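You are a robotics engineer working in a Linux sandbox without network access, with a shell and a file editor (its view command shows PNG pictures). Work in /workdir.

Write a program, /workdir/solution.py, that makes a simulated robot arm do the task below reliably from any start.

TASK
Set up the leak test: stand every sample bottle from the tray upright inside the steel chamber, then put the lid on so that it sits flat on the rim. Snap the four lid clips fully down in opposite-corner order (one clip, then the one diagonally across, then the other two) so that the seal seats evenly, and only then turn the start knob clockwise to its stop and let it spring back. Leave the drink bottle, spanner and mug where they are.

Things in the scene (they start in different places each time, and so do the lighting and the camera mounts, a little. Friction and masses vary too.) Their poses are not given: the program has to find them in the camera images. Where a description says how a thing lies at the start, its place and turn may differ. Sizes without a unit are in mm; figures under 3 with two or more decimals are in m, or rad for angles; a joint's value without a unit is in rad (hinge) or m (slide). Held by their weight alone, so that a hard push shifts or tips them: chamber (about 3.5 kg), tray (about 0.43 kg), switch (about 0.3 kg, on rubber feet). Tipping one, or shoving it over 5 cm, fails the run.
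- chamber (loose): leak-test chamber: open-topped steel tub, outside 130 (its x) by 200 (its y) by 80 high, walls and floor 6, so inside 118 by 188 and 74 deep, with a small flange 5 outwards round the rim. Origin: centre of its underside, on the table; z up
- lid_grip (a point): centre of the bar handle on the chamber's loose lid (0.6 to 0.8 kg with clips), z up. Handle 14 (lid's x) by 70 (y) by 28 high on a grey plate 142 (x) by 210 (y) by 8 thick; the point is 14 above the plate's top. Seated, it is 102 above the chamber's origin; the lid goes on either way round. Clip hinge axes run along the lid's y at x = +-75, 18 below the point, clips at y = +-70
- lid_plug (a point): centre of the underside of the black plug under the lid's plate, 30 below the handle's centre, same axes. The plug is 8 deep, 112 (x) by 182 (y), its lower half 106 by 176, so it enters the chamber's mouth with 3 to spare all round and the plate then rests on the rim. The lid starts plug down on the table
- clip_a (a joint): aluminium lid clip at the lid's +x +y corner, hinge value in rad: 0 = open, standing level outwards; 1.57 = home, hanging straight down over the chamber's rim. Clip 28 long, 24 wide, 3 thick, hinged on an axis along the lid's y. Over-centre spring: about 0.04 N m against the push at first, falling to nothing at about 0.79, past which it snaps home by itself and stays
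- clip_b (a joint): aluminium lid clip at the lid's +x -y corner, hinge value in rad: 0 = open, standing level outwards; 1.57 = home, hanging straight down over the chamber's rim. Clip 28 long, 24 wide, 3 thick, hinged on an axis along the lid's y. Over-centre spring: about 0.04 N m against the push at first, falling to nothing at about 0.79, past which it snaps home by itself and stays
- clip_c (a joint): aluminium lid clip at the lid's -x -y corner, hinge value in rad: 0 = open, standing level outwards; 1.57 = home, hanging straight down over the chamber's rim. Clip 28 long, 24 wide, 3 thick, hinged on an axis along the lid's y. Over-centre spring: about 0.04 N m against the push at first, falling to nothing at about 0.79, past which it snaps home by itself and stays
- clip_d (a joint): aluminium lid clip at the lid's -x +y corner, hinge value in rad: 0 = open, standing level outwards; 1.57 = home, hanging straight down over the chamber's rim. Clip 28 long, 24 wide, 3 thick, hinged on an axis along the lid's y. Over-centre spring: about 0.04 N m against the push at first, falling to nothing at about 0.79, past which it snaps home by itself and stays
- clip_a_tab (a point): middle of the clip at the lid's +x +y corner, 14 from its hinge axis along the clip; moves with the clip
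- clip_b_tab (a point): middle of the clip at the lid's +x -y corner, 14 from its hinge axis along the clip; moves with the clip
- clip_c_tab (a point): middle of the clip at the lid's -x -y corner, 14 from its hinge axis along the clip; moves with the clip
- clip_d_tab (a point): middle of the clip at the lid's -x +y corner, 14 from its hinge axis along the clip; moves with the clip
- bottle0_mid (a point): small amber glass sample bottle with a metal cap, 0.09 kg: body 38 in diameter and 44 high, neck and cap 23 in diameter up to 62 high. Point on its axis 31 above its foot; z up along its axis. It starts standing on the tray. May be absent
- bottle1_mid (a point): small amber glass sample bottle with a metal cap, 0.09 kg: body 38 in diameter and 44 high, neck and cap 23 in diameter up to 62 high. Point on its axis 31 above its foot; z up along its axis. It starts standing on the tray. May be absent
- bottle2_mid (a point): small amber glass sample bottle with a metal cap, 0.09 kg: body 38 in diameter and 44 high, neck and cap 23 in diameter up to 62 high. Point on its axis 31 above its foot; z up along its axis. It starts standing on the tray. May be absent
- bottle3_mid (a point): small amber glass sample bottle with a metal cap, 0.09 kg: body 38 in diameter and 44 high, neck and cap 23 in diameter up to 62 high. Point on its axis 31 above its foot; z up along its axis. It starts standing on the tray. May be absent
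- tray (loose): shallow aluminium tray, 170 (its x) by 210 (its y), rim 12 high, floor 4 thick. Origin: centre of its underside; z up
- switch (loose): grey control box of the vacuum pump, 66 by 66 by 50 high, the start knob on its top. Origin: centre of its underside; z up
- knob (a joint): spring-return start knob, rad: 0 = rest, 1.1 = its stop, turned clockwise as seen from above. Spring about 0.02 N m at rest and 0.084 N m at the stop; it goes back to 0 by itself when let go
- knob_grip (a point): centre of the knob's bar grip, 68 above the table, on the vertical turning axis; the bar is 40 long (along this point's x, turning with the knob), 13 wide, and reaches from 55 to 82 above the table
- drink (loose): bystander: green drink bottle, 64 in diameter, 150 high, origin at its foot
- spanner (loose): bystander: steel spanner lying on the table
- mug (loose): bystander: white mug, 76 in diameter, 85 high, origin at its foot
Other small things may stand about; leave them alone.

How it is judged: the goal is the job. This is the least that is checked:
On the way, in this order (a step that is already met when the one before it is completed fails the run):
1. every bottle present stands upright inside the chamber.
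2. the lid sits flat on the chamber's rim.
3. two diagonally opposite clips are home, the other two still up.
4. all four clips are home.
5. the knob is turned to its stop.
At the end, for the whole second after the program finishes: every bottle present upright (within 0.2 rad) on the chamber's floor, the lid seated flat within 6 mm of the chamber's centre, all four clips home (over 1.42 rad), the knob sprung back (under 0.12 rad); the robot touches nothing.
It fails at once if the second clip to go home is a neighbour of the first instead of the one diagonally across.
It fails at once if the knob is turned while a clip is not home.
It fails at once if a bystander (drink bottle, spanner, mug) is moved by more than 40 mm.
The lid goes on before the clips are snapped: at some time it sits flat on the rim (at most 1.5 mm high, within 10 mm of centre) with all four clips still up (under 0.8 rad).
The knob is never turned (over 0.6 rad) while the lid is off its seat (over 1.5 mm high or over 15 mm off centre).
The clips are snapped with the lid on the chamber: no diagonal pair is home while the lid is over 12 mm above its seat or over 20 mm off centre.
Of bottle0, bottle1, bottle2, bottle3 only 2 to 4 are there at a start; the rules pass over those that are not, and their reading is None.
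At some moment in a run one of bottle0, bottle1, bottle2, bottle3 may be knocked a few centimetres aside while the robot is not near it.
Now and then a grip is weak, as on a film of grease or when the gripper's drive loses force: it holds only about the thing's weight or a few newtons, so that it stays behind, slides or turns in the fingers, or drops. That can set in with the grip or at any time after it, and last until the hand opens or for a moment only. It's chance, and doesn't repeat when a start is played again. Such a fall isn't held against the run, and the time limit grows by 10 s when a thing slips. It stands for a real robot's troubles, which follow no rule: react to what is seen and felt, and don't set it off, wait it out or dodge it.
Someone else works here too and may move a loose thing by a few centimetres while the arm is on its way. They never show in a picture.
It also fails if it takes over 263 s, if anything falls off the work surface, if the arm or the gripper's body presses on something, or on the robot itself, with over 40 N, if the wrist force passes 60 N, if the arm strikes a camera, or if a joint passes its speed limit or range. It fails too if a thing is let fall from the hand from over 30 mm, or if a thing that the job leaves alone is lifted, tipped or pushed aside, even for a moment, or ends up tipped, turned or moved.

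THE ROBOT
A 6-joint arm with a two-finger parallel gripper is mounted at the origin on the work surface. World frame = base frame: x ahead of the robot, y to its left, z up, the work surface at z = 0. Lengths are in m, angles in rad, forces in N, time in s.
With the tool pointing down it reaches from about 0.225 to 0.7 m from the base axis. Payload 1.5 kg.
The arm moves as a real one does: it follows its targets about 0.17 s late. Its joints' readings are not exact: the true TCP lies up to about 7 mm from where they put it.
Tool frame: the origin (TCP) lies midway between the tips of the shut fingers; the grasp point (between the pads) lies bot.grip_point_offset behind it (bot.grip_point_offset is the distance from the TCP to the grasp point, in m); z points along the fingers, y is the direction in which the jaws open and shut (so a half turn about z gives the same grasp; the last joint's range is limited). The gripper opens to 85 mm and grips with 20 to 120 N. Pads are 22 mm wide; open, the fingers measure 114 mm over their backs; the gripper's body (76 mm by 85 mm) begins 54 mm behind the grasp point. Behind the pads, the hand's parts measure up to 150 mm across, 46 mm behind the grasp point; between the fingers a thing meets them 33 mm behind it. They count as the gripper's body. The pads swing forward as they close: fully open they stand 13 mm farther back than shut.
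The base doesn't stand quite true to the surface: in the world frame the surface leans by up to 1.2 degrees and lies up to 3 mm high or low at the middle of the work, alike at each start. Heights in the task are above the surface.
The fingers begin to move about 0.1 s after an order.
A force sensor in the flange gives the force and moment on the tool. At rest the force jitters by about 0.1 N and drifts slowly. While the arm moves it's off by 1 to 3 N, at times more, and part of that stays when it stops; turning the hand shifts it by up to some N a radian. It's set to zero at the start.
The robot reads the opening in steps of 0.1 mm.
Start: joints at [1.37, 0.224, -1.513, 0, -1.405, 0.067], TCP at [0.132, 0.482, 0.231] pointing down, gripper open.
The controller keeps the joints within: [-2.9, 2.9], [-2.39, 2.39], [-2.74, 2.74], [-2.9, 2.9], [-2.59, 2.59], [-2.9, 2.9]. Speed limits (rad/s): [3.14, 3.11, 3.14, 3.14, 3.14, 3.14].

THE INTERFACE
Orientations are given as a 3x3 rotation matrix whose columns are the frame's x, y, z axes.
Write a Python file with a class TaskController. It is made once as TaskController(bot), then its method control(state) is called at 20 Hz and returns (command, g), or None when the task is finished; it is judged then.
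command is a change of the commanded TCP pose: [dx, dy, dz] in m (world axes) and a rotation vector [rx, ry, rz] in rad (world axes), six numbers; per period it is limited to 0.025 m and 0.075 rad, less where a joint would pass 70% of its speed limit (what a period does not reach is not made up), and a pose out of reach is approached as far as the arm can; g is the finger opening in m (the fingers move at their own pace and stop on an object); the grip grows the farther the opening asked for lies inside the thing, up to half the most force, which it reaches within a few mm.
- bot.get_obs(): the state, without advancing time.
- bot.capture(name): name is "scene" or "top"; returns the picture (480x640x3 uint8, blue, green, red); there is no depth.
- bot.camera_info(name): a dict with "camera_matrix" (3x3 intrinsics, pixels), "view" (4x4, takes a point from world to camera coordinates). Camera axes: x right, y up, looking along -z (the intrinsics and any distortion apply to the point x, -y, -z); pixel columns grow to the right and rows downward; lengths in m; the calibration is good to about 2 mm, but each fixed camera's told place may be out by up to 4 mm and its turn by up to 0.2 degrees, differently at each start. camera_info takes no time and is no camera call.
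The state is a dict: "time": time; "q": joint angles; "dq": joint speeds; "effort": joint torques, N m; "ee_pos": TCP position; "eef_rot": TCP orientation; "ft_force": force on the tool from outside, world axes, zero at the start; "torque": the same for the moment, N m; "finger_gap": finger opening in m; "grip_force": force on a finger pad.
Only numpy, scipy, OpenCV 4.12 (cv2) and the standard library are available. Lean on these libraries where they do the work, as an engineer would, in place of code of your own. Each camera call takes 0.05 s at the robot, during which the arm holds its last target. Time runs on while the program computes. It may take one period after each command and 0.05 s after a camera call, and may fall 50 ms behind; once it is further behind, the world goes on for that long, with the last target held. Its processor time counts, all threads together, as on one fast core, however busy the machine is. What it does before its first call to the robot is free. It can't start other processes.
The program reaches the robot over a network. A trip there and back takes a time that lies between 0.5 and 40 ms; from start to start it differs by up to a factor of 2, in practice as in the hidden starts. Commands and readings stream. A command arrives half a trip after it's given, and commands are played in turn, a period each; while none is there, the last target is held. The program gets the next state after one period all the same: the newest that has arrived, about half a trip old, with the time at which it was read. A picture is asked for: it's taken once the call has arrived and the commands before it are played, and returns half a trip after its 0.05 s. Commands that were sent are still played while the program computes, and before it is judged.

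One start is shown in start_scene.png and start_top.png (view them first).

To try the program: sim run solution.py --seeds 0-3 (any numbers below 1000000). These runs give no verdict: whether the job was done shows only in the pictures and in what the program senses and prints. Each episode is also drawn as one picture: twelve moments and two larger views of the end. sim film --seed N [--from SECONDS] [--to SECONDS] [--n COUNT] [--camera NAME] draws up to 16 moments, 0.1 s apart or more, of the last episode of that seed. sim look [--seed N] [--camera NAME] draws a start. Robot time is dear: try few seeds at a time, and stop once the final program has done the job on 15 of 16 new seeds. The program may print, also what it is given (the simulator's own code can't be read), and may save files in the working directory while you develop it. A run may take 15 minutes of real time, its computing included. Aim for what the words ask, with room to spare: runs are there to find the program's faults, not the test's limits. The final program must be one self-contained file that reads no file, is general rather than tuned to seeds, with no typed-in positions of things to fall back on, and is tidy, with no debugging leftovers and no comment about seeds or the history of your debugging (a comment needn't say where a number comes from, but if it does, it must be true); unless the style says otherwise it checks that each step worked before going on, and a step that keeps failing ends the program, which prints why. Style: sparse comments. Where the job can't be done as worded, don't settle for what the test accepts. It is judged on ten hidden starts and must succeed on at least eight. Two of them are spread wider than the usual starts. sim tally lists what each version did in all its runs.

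View /workdir/start_scene.png

View /workdir/start_top.png

```bash
cd /workdir; ls -la; sim --help; sim run --help; sim look --help; sim film --help; nproc; python3 -c "import sys,cv2,scipy;print(sys.version,cv2.__version__,scipy.__version__)"
```

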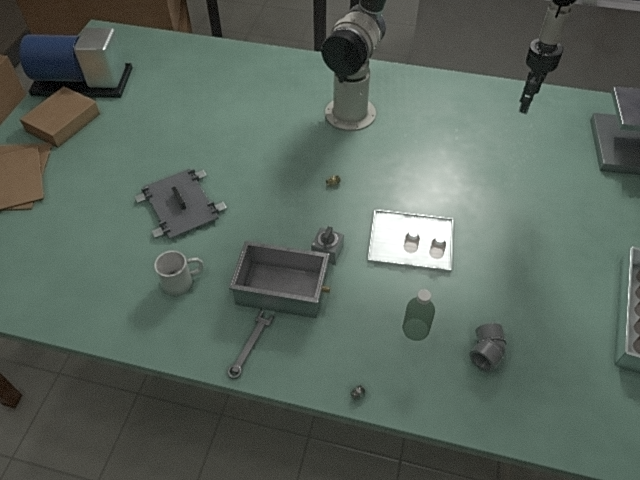

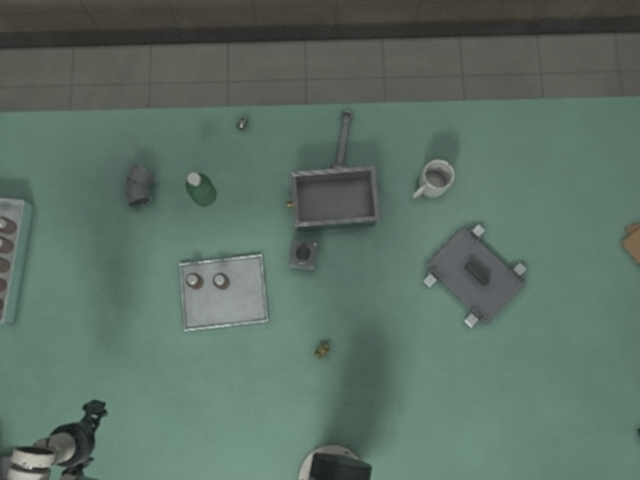

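```text
total 748
drwxr-xr-x  3 agent agent   4096 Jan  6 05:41 .
drwxr-xr-x 23 root  root    4096 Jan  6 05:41 ..
drwxr-xr-x  2 agent agent   4096 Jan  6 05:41 pics
-rw-r--r--  1 agent agent 411720 Jan  1  1970 start_scene.png
-rw-r--r--  1 agent agent 339520 Jan  1  1970 start_top.png
usage: sim [-h] {run,look,film,tally} ...

positional arguments:
  {run,look,film,tally}

options:
  -h, --help            show this help message and exit
usage: sim run [-h] [--seeds SEEDS] [--film] program

positional arguments:
  program

options:
  -h, --help     show this help message and exit
  --seeds SEEDS
  --film
usage: sim look [-h] [--seed SEED] [--camera CAMERA]

options:
  -h, --help       show this help message and exit
  --seed SEED
  --camera CAMERA
usage: sim film [-h] [--seed SEED] [--from START] [--to STOP] [--n N]
                [--camera CAMERA]

options:
  -h, --help       show this help message and exit
  --seed SEED
  --from START
  --to STOP
  --n N
  --camera CAMERA
4
3.13.15 (main, Aug  5 2026, 12:25:43) [GCC 15.3.0] 4.12.0 1.16.1
```

```bash
cd /workdir; mkdir -p data; cat > grab.py <<'E'
import numpy as np, pickle, time, os
class TaskController:
    def __init__(s, bot):
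        s.bot=bot
        d={'info':{n:bot.camera_info(n) for n in('scene','top')},'obs':bot.get_obs(),'off':bot.grip_point_offset}
        d['img']={n:[bot.capture(n) for _ in range(4)] for n in('scene','top')}
        k=len(os.listdir('/workdir/data'))
        pickle.dump(d,open('/workdir/data/d%02d.pkl'%k,'wb'))
        if k==0: print(d['info'],d['obs'],d['off'],[a for a in dir(bot) if a[0]!='_'])
    def control(s,st): return None
E
sim run grab.py --seeds 0; ls data pics; sim look --seed 1 --camera top; ls pics; sim tally
```

```text
seed 0: ran (1.83 s)
  peaks (forces smoothed over 0.04 s; joint_speed as a share of its limit): {'wrist_N': 0.02, 'joint_speed': 0.0}
  printed:
    {'scene': {'camera_matrix': array([[592.80706406,   0.        , 310.7255954 ],
           [  0.        , 592.80706406, 238.16633941],
           [  0.        ,   0.        ,   1.        ]]), 'view': array([[-2.44609684e-01,  9.69619927e-01,  1.81629183e-03,
             1.19641771e-01],
           [-7.58776012e-01, -1.92584853e-01,  6.22229891e-01,
             3.92690389e-01],
           [ 6.03676292e-01,  1.50825298e-01,  7.82832462e-01,
            -1.85732174e+00],
           [ 0.00000000e+00,  0.00000000e+00,  0.00000000e+00,
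             1.00000000e+00]])}, 'top': {'camera_matrix': array([[632.53852969,   0.        , 315.51468241],
           [  0.        , 632.53852969, 242.46290039],
           [  0.        ,   0.        ,   1.        ]]), 'view': array([[ 0.02055309, -0.99974751,  0.00908254,  0.00848631],
           [ 0.97696152,  0.02201315,  0.21227718, -0.56957001],
           [-0.21242352,  0.00451034,  0.97716729, -1.49079204],
           [ 0.        ,  0.        ,  0.        ,  1.        ]])}} {'time': 0.0, 'q': array([ 1.36960375e+00,  2.24357062e-01, -1.51387216e+00,  1.16844269e-04,
           -1.40460436e+00,  6.65947961e-02]), 'dq': array([ 2.87523266e-04,  5.08972413e-05, -1.11310831e-03, -3.18538692e-04,
            7.96727794e-04, -3.38275483e-04]), 'effort': array([-5.84145092e-02, -2.49574256e+01,  1.70541442e+01, -6.60794796e-01,
            1.10796774e-02,  2.56452607e-02]), 'ee_pos': array([0.1322367 , 0.48191479, 0.23071685]), 'eef_rot': array([[ 2.64616801e-01,  9.64353575e-01, -3.60894609e-04],
           [ 9.64352838e-01, -2.64617046e-01, -1.19286934e-03],
           [-1.24584668e-03, -3.23764717e-05, -9.99999223e-01]]), 'ft_force': array([0., 0., 0.]), 'torque': array([-4.96448958e-05, -6.98519544e-04,  4.22541737e-04]), 'grip_force': 0.0, 'finger_gap': 0.08538699999999999} 0.0187 ['MotionError', 'camera_info', 'capture', 'get_obs', 'grip_point_offset']
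1 run
data:
d00.pkl

pics:
picture: /workdir/pics/look_1.png
look_1.png
version 1, grab.py: 1 runs, on seeds 0; peak wrist force 0 N, highest fall 0 mm, largest shift of a thing to be left alone 0 mm
The program as it stands hasn't run.
```

```bash
cd /workdir; sim run grab.py --seeds 1-15 | grep seed; ls data; cat > mont.py <<'E'
import pickle,cv2,numpy as np,glob
fs=sorted(glob.glob('data/d*.pkl'))
for cam in('top','scene'):
  for j in range(0,len(fs),8):
    ims=[pickle.load(open(f,'rb'))['img'][cam][0] for f in fs[j:j+8]]
    ims+= [ims[0]*0]*(9-len(ims))
    cv2.imwrite(f'pics/m_{cam}{j}.png',np.vstack([np.hstack(ims[i:i+3]) for i in(0,3,6)]))
for f in fs:
  d=pickle.load(open(f,'rb'))
  print(*[(np.linalg.inv(d['info'][c]['view'])[:3,3].round(3),d['info'][c]['camera_matrix'][0,0].round()) for c in('top','scene')])
E
python3 mont.py
```

View /workdir/pics/m_top0.png

View /workdir/pics/m_top8.png

View /workdir/pics/m_scene0.png

```text
seed 1: ran (1.82 s)
seed 2: ran (1.83 s)
seed 3: ran (1.77 s)
seed 4: ran (1.82 s)
seed 5: ran (1.83 s)
seed 6: ran (1.82 s)
seed 7: ran (1.79 s)
seed 8: ran (1.77 s)
seed 9: ran (1.77 s)
seed 10: ran (1.77 s)
seed 11: ran (1.79 s)
seed 12: ran (1.78 s)
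seed 13: ran (1.78 s)
seed 14: ran (1.79 s)
seed 15: ran (1.8 s)
d00.pkl
d01.pkl
d02.pkl
d03.pkl
d04.pkl
d05.pkl
d06.pkl
d07.pkl
d08.pkl
d09.pkl
d10.pkl
d11.pkl
d12.pkl
d13.pkl
d14.pkl
d15.pkl
(array([0.24 , 0.028, 1.578]), np.float64(633.0)) (array([1.448, 0.24 , 1.209]), np.float64(593.0))
(array([0.241, 0.048, 1.561]), np.float64(633.0)) (array([1.432, 0.26 , 1.212]), np.float64(593.0))
(array([0.267, 0.016, 1.593]), np.float64(633.0)) (array([1.438, 0.264, 1.206]), np.float64(593.0))
(array([0.258, 0.019, 1.586]), np.float64(633.0)) (array([1.462, 0.255, 1.199]), np.float64(593.0))
(array([0.237, 0.02 , 1.56 ]), np.float64(633.0)) (array([1.422, 0.264, 1.206]), np.float64(593.0))
(array([0.244, 0.027, 1.593]), np.float64(633.0)) (array([1.46 , 0.26 , 1.207]), np.float64(593.0))
(array([0.227, 0.028, 1.569]), np.float64(633.0)) (array([1.424, 0.244, 1.186]), np.float64(593.0))
(array([0.237, 0.032, 1.558]), np.float64(633.0)) (array([1.45 , 0.266, 1.215]), np.float64(593.0))
(array([0.241, 0.043, 1.594]), np.float64(633.0)) (array([1.447, 0.278, 1.205]), np.float64(593.0))
(array([0.254, 0.021, 1.577]), np.float64(633.0)) (array([1.421, 0.259, 1.214]), np.float64(593.0))
(array([0.237, 0.022, 1.582]), np.float64(633.0)) (array([1.459, 0.251, 1.187]), np.float64(593.0))
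(array([0.253, 0.029, 1.594]), np.float64(633.0)) (array([1.431, 0.254, 1.219]), np.float64(593.0))
(array([0.25 , 0.041, 1.566]), np.float64(633.0)) (array([1.461, 0.268, 1.19 ]), np.float64(593.0))
(array([0.265, 0.038, 1.588]), np.float64(633.0)) (array([1.422, 0.27 , 1.187]), np.float64(593.0))
(array([0.27 , 0.041, 1.569]), np.float64(633.0)) (array([1.423, 0.277, 1.224]), np.float64(593.0))
(array([0.269, 0.016, 1.587]), np.float64(633.0)) (array([1.431, 0.25 , 1.182]), np.float64(593.0))
```

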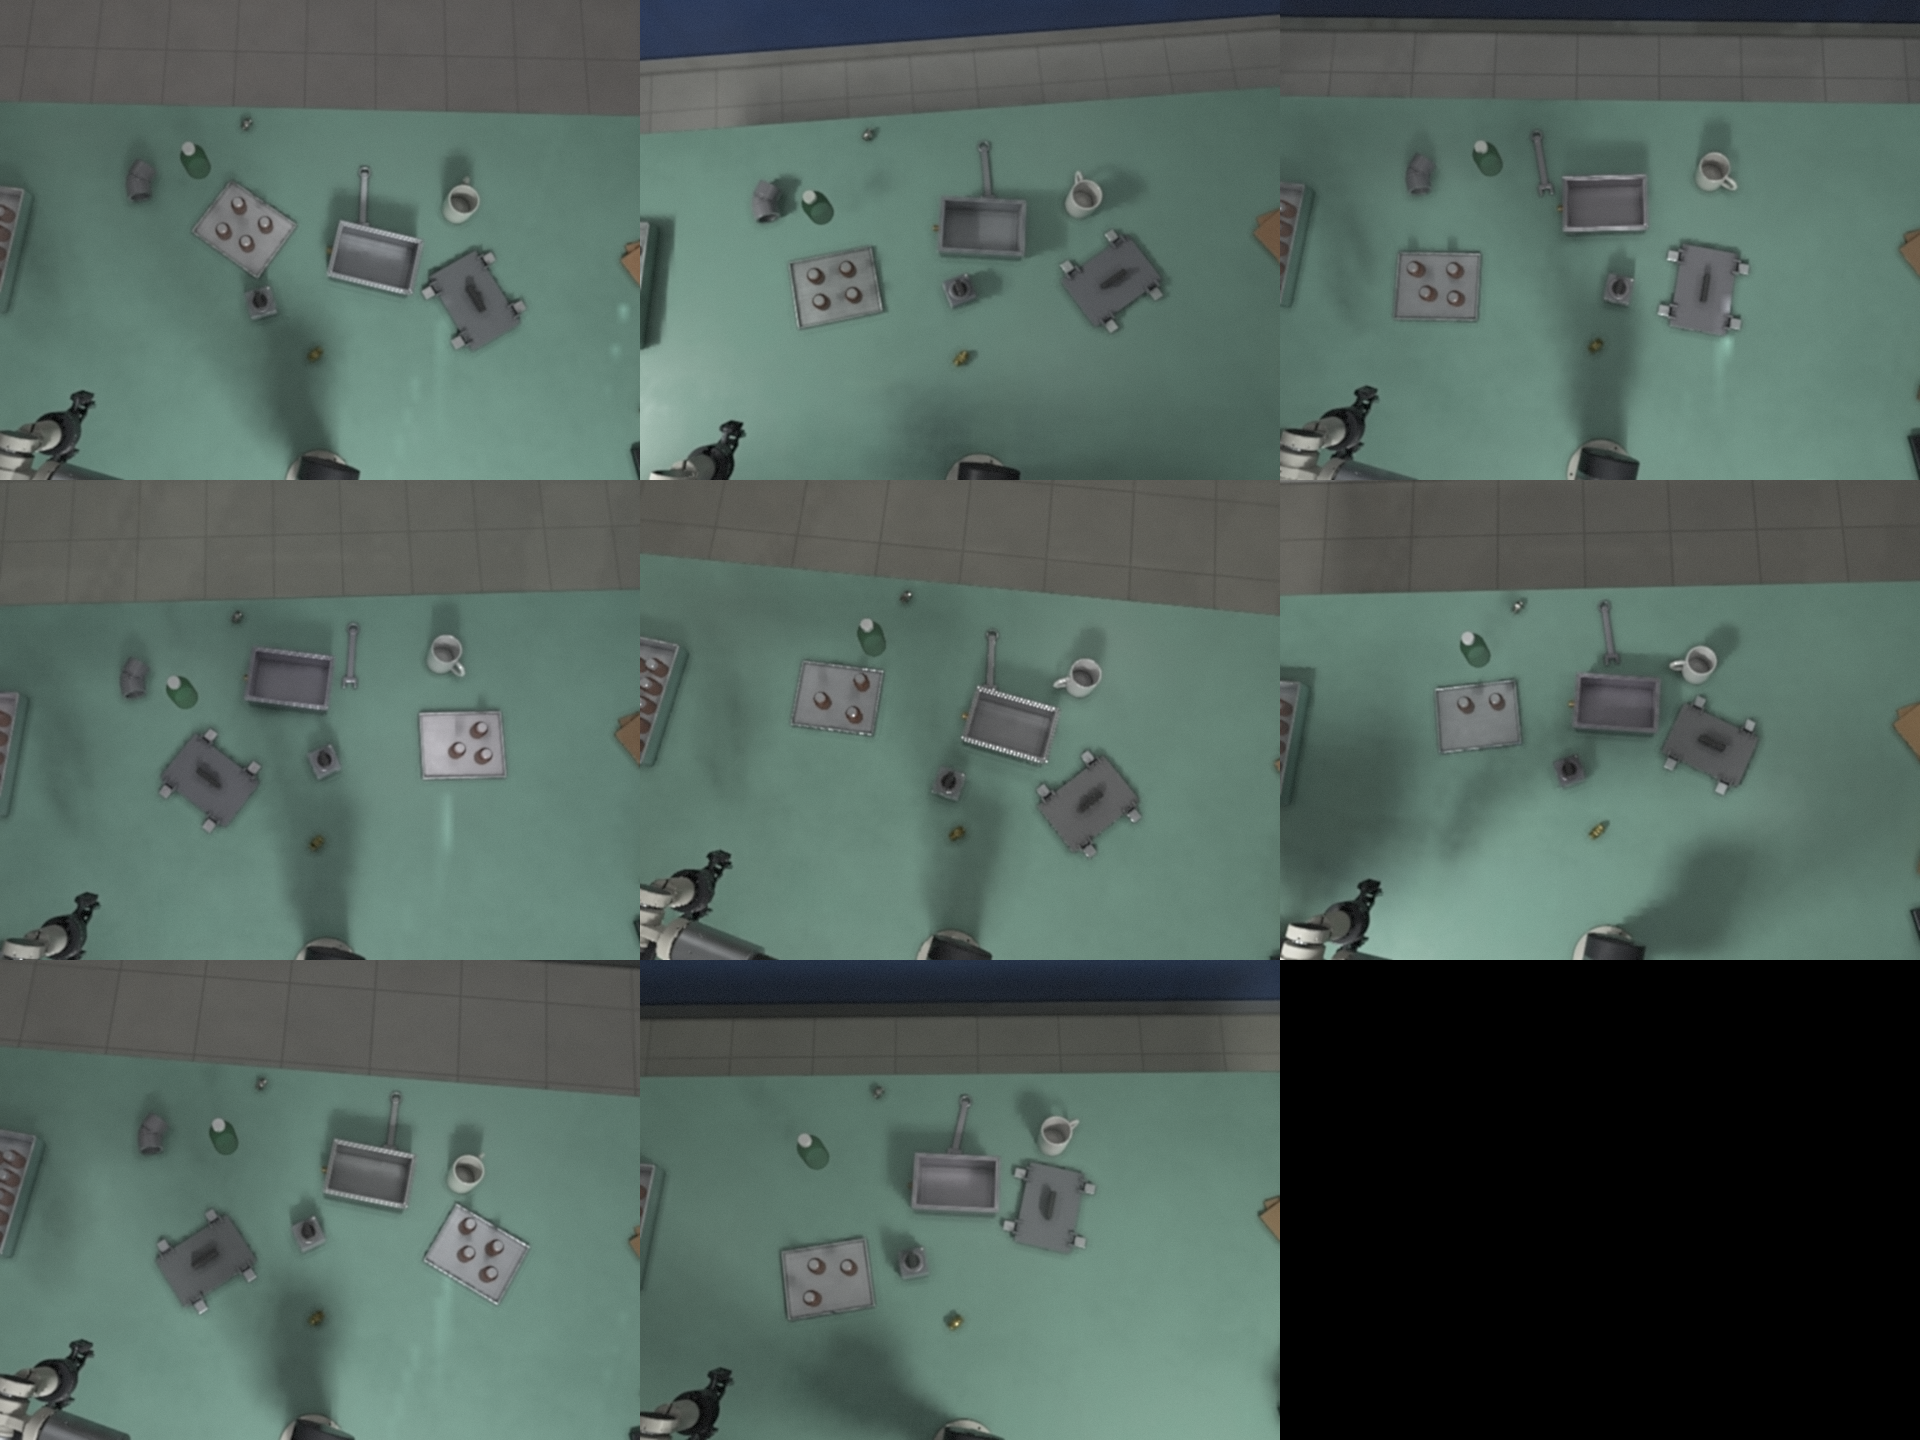

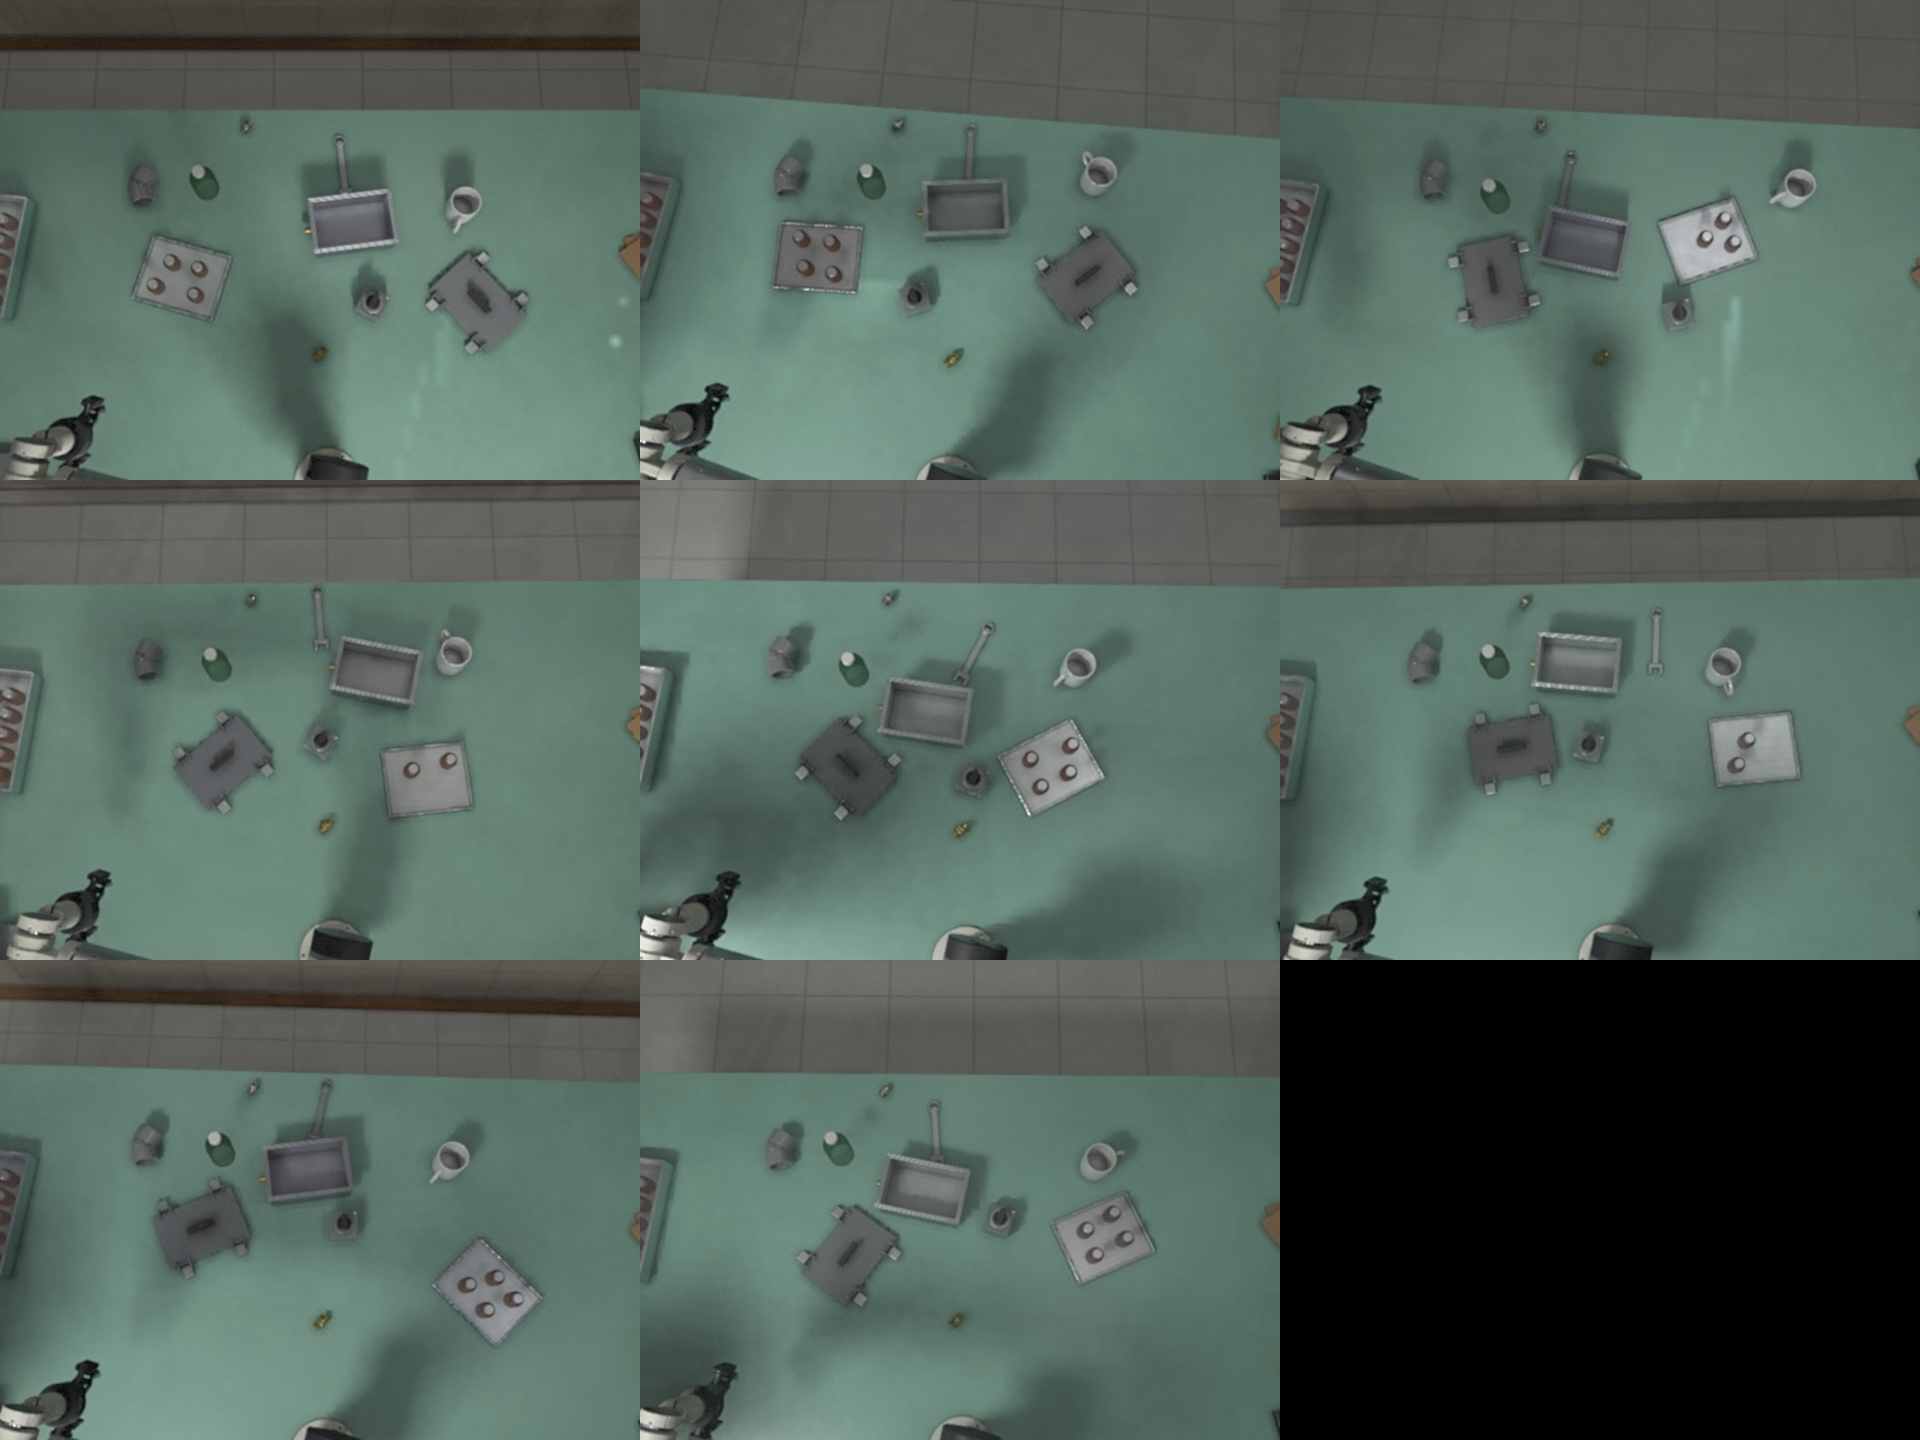

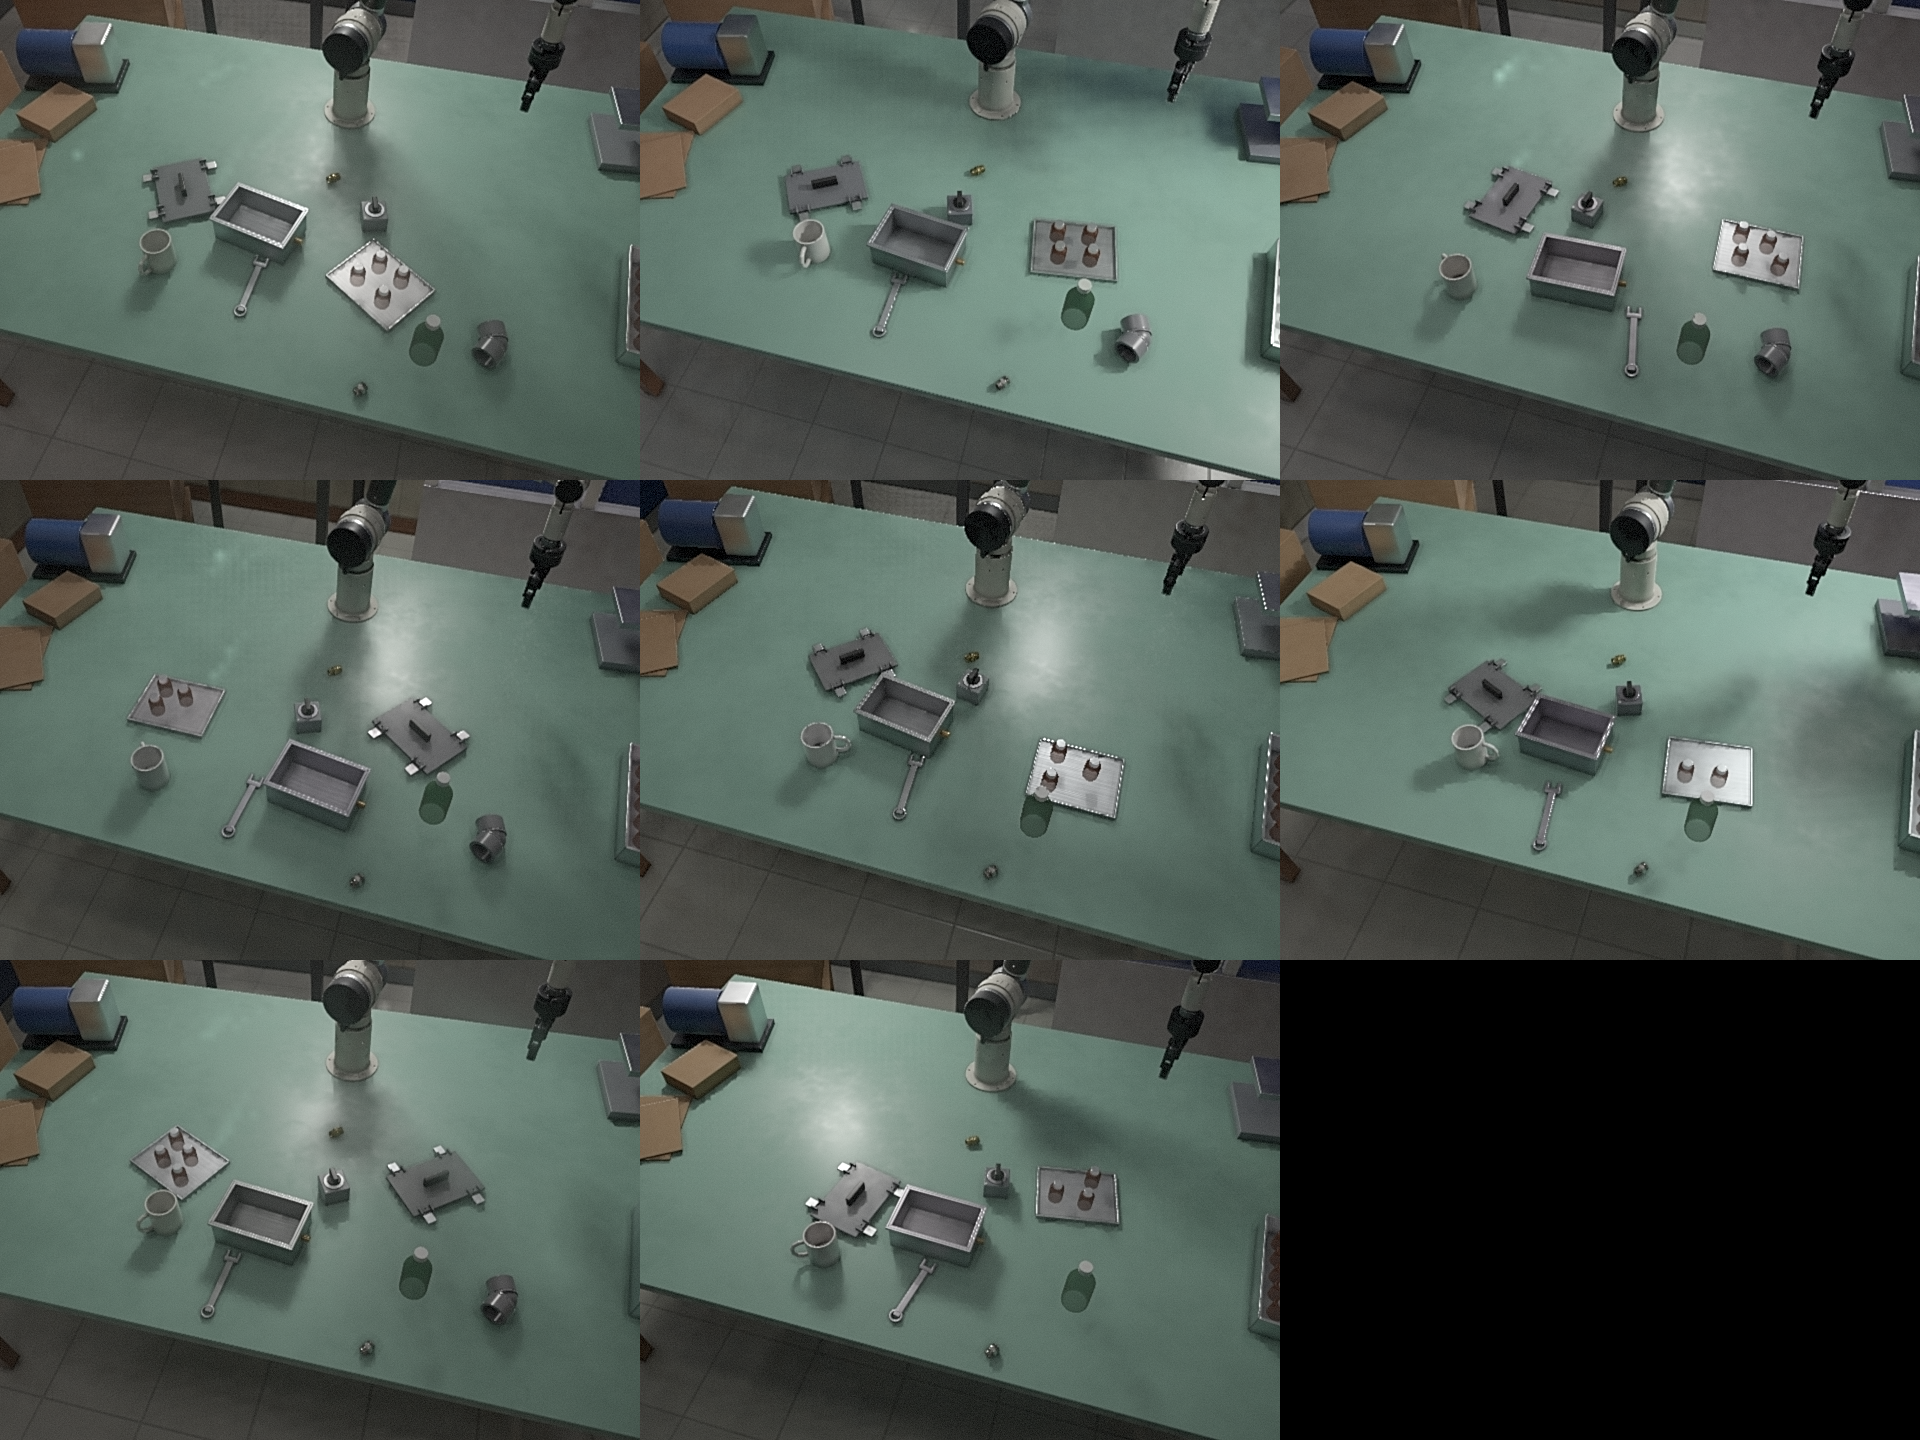

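```bash
cd /workdir; cat > z.py <<'E'
import pickle,cv2,numpy as np,sys
def L(k): return pickle.load(open('data/d%02d.pkl'%k,'rb'))
d=L(0)
t=np.mean(d['img']['top'],0).astype('u1'); s=np.mean(d['img']['scene'],0).astype('u1')
a=cv2.resize(t[150:360,180:540],None,fx=5,fy=5,interpolation=cv2.INTER_CUBIC)
b=cv2.resize(s[140:340,110:470],None,fx=5,fy=5,interpolation=cv2.INTER_CUBIC)
cv2.imwrite('pics/z0.png',a);cv2.imwrite('pics/z1.png',b)
print(np.std(np.array(d['img']['top'],float),0).mean(),np.std(np.array(d['img']['scene'],float),0).mean())
E
python3 z.py
```

View /workdir/pics/z0.png

View /workdir/pics/z1.png

```text
1.2072501313283848 1.9912179544842035
```

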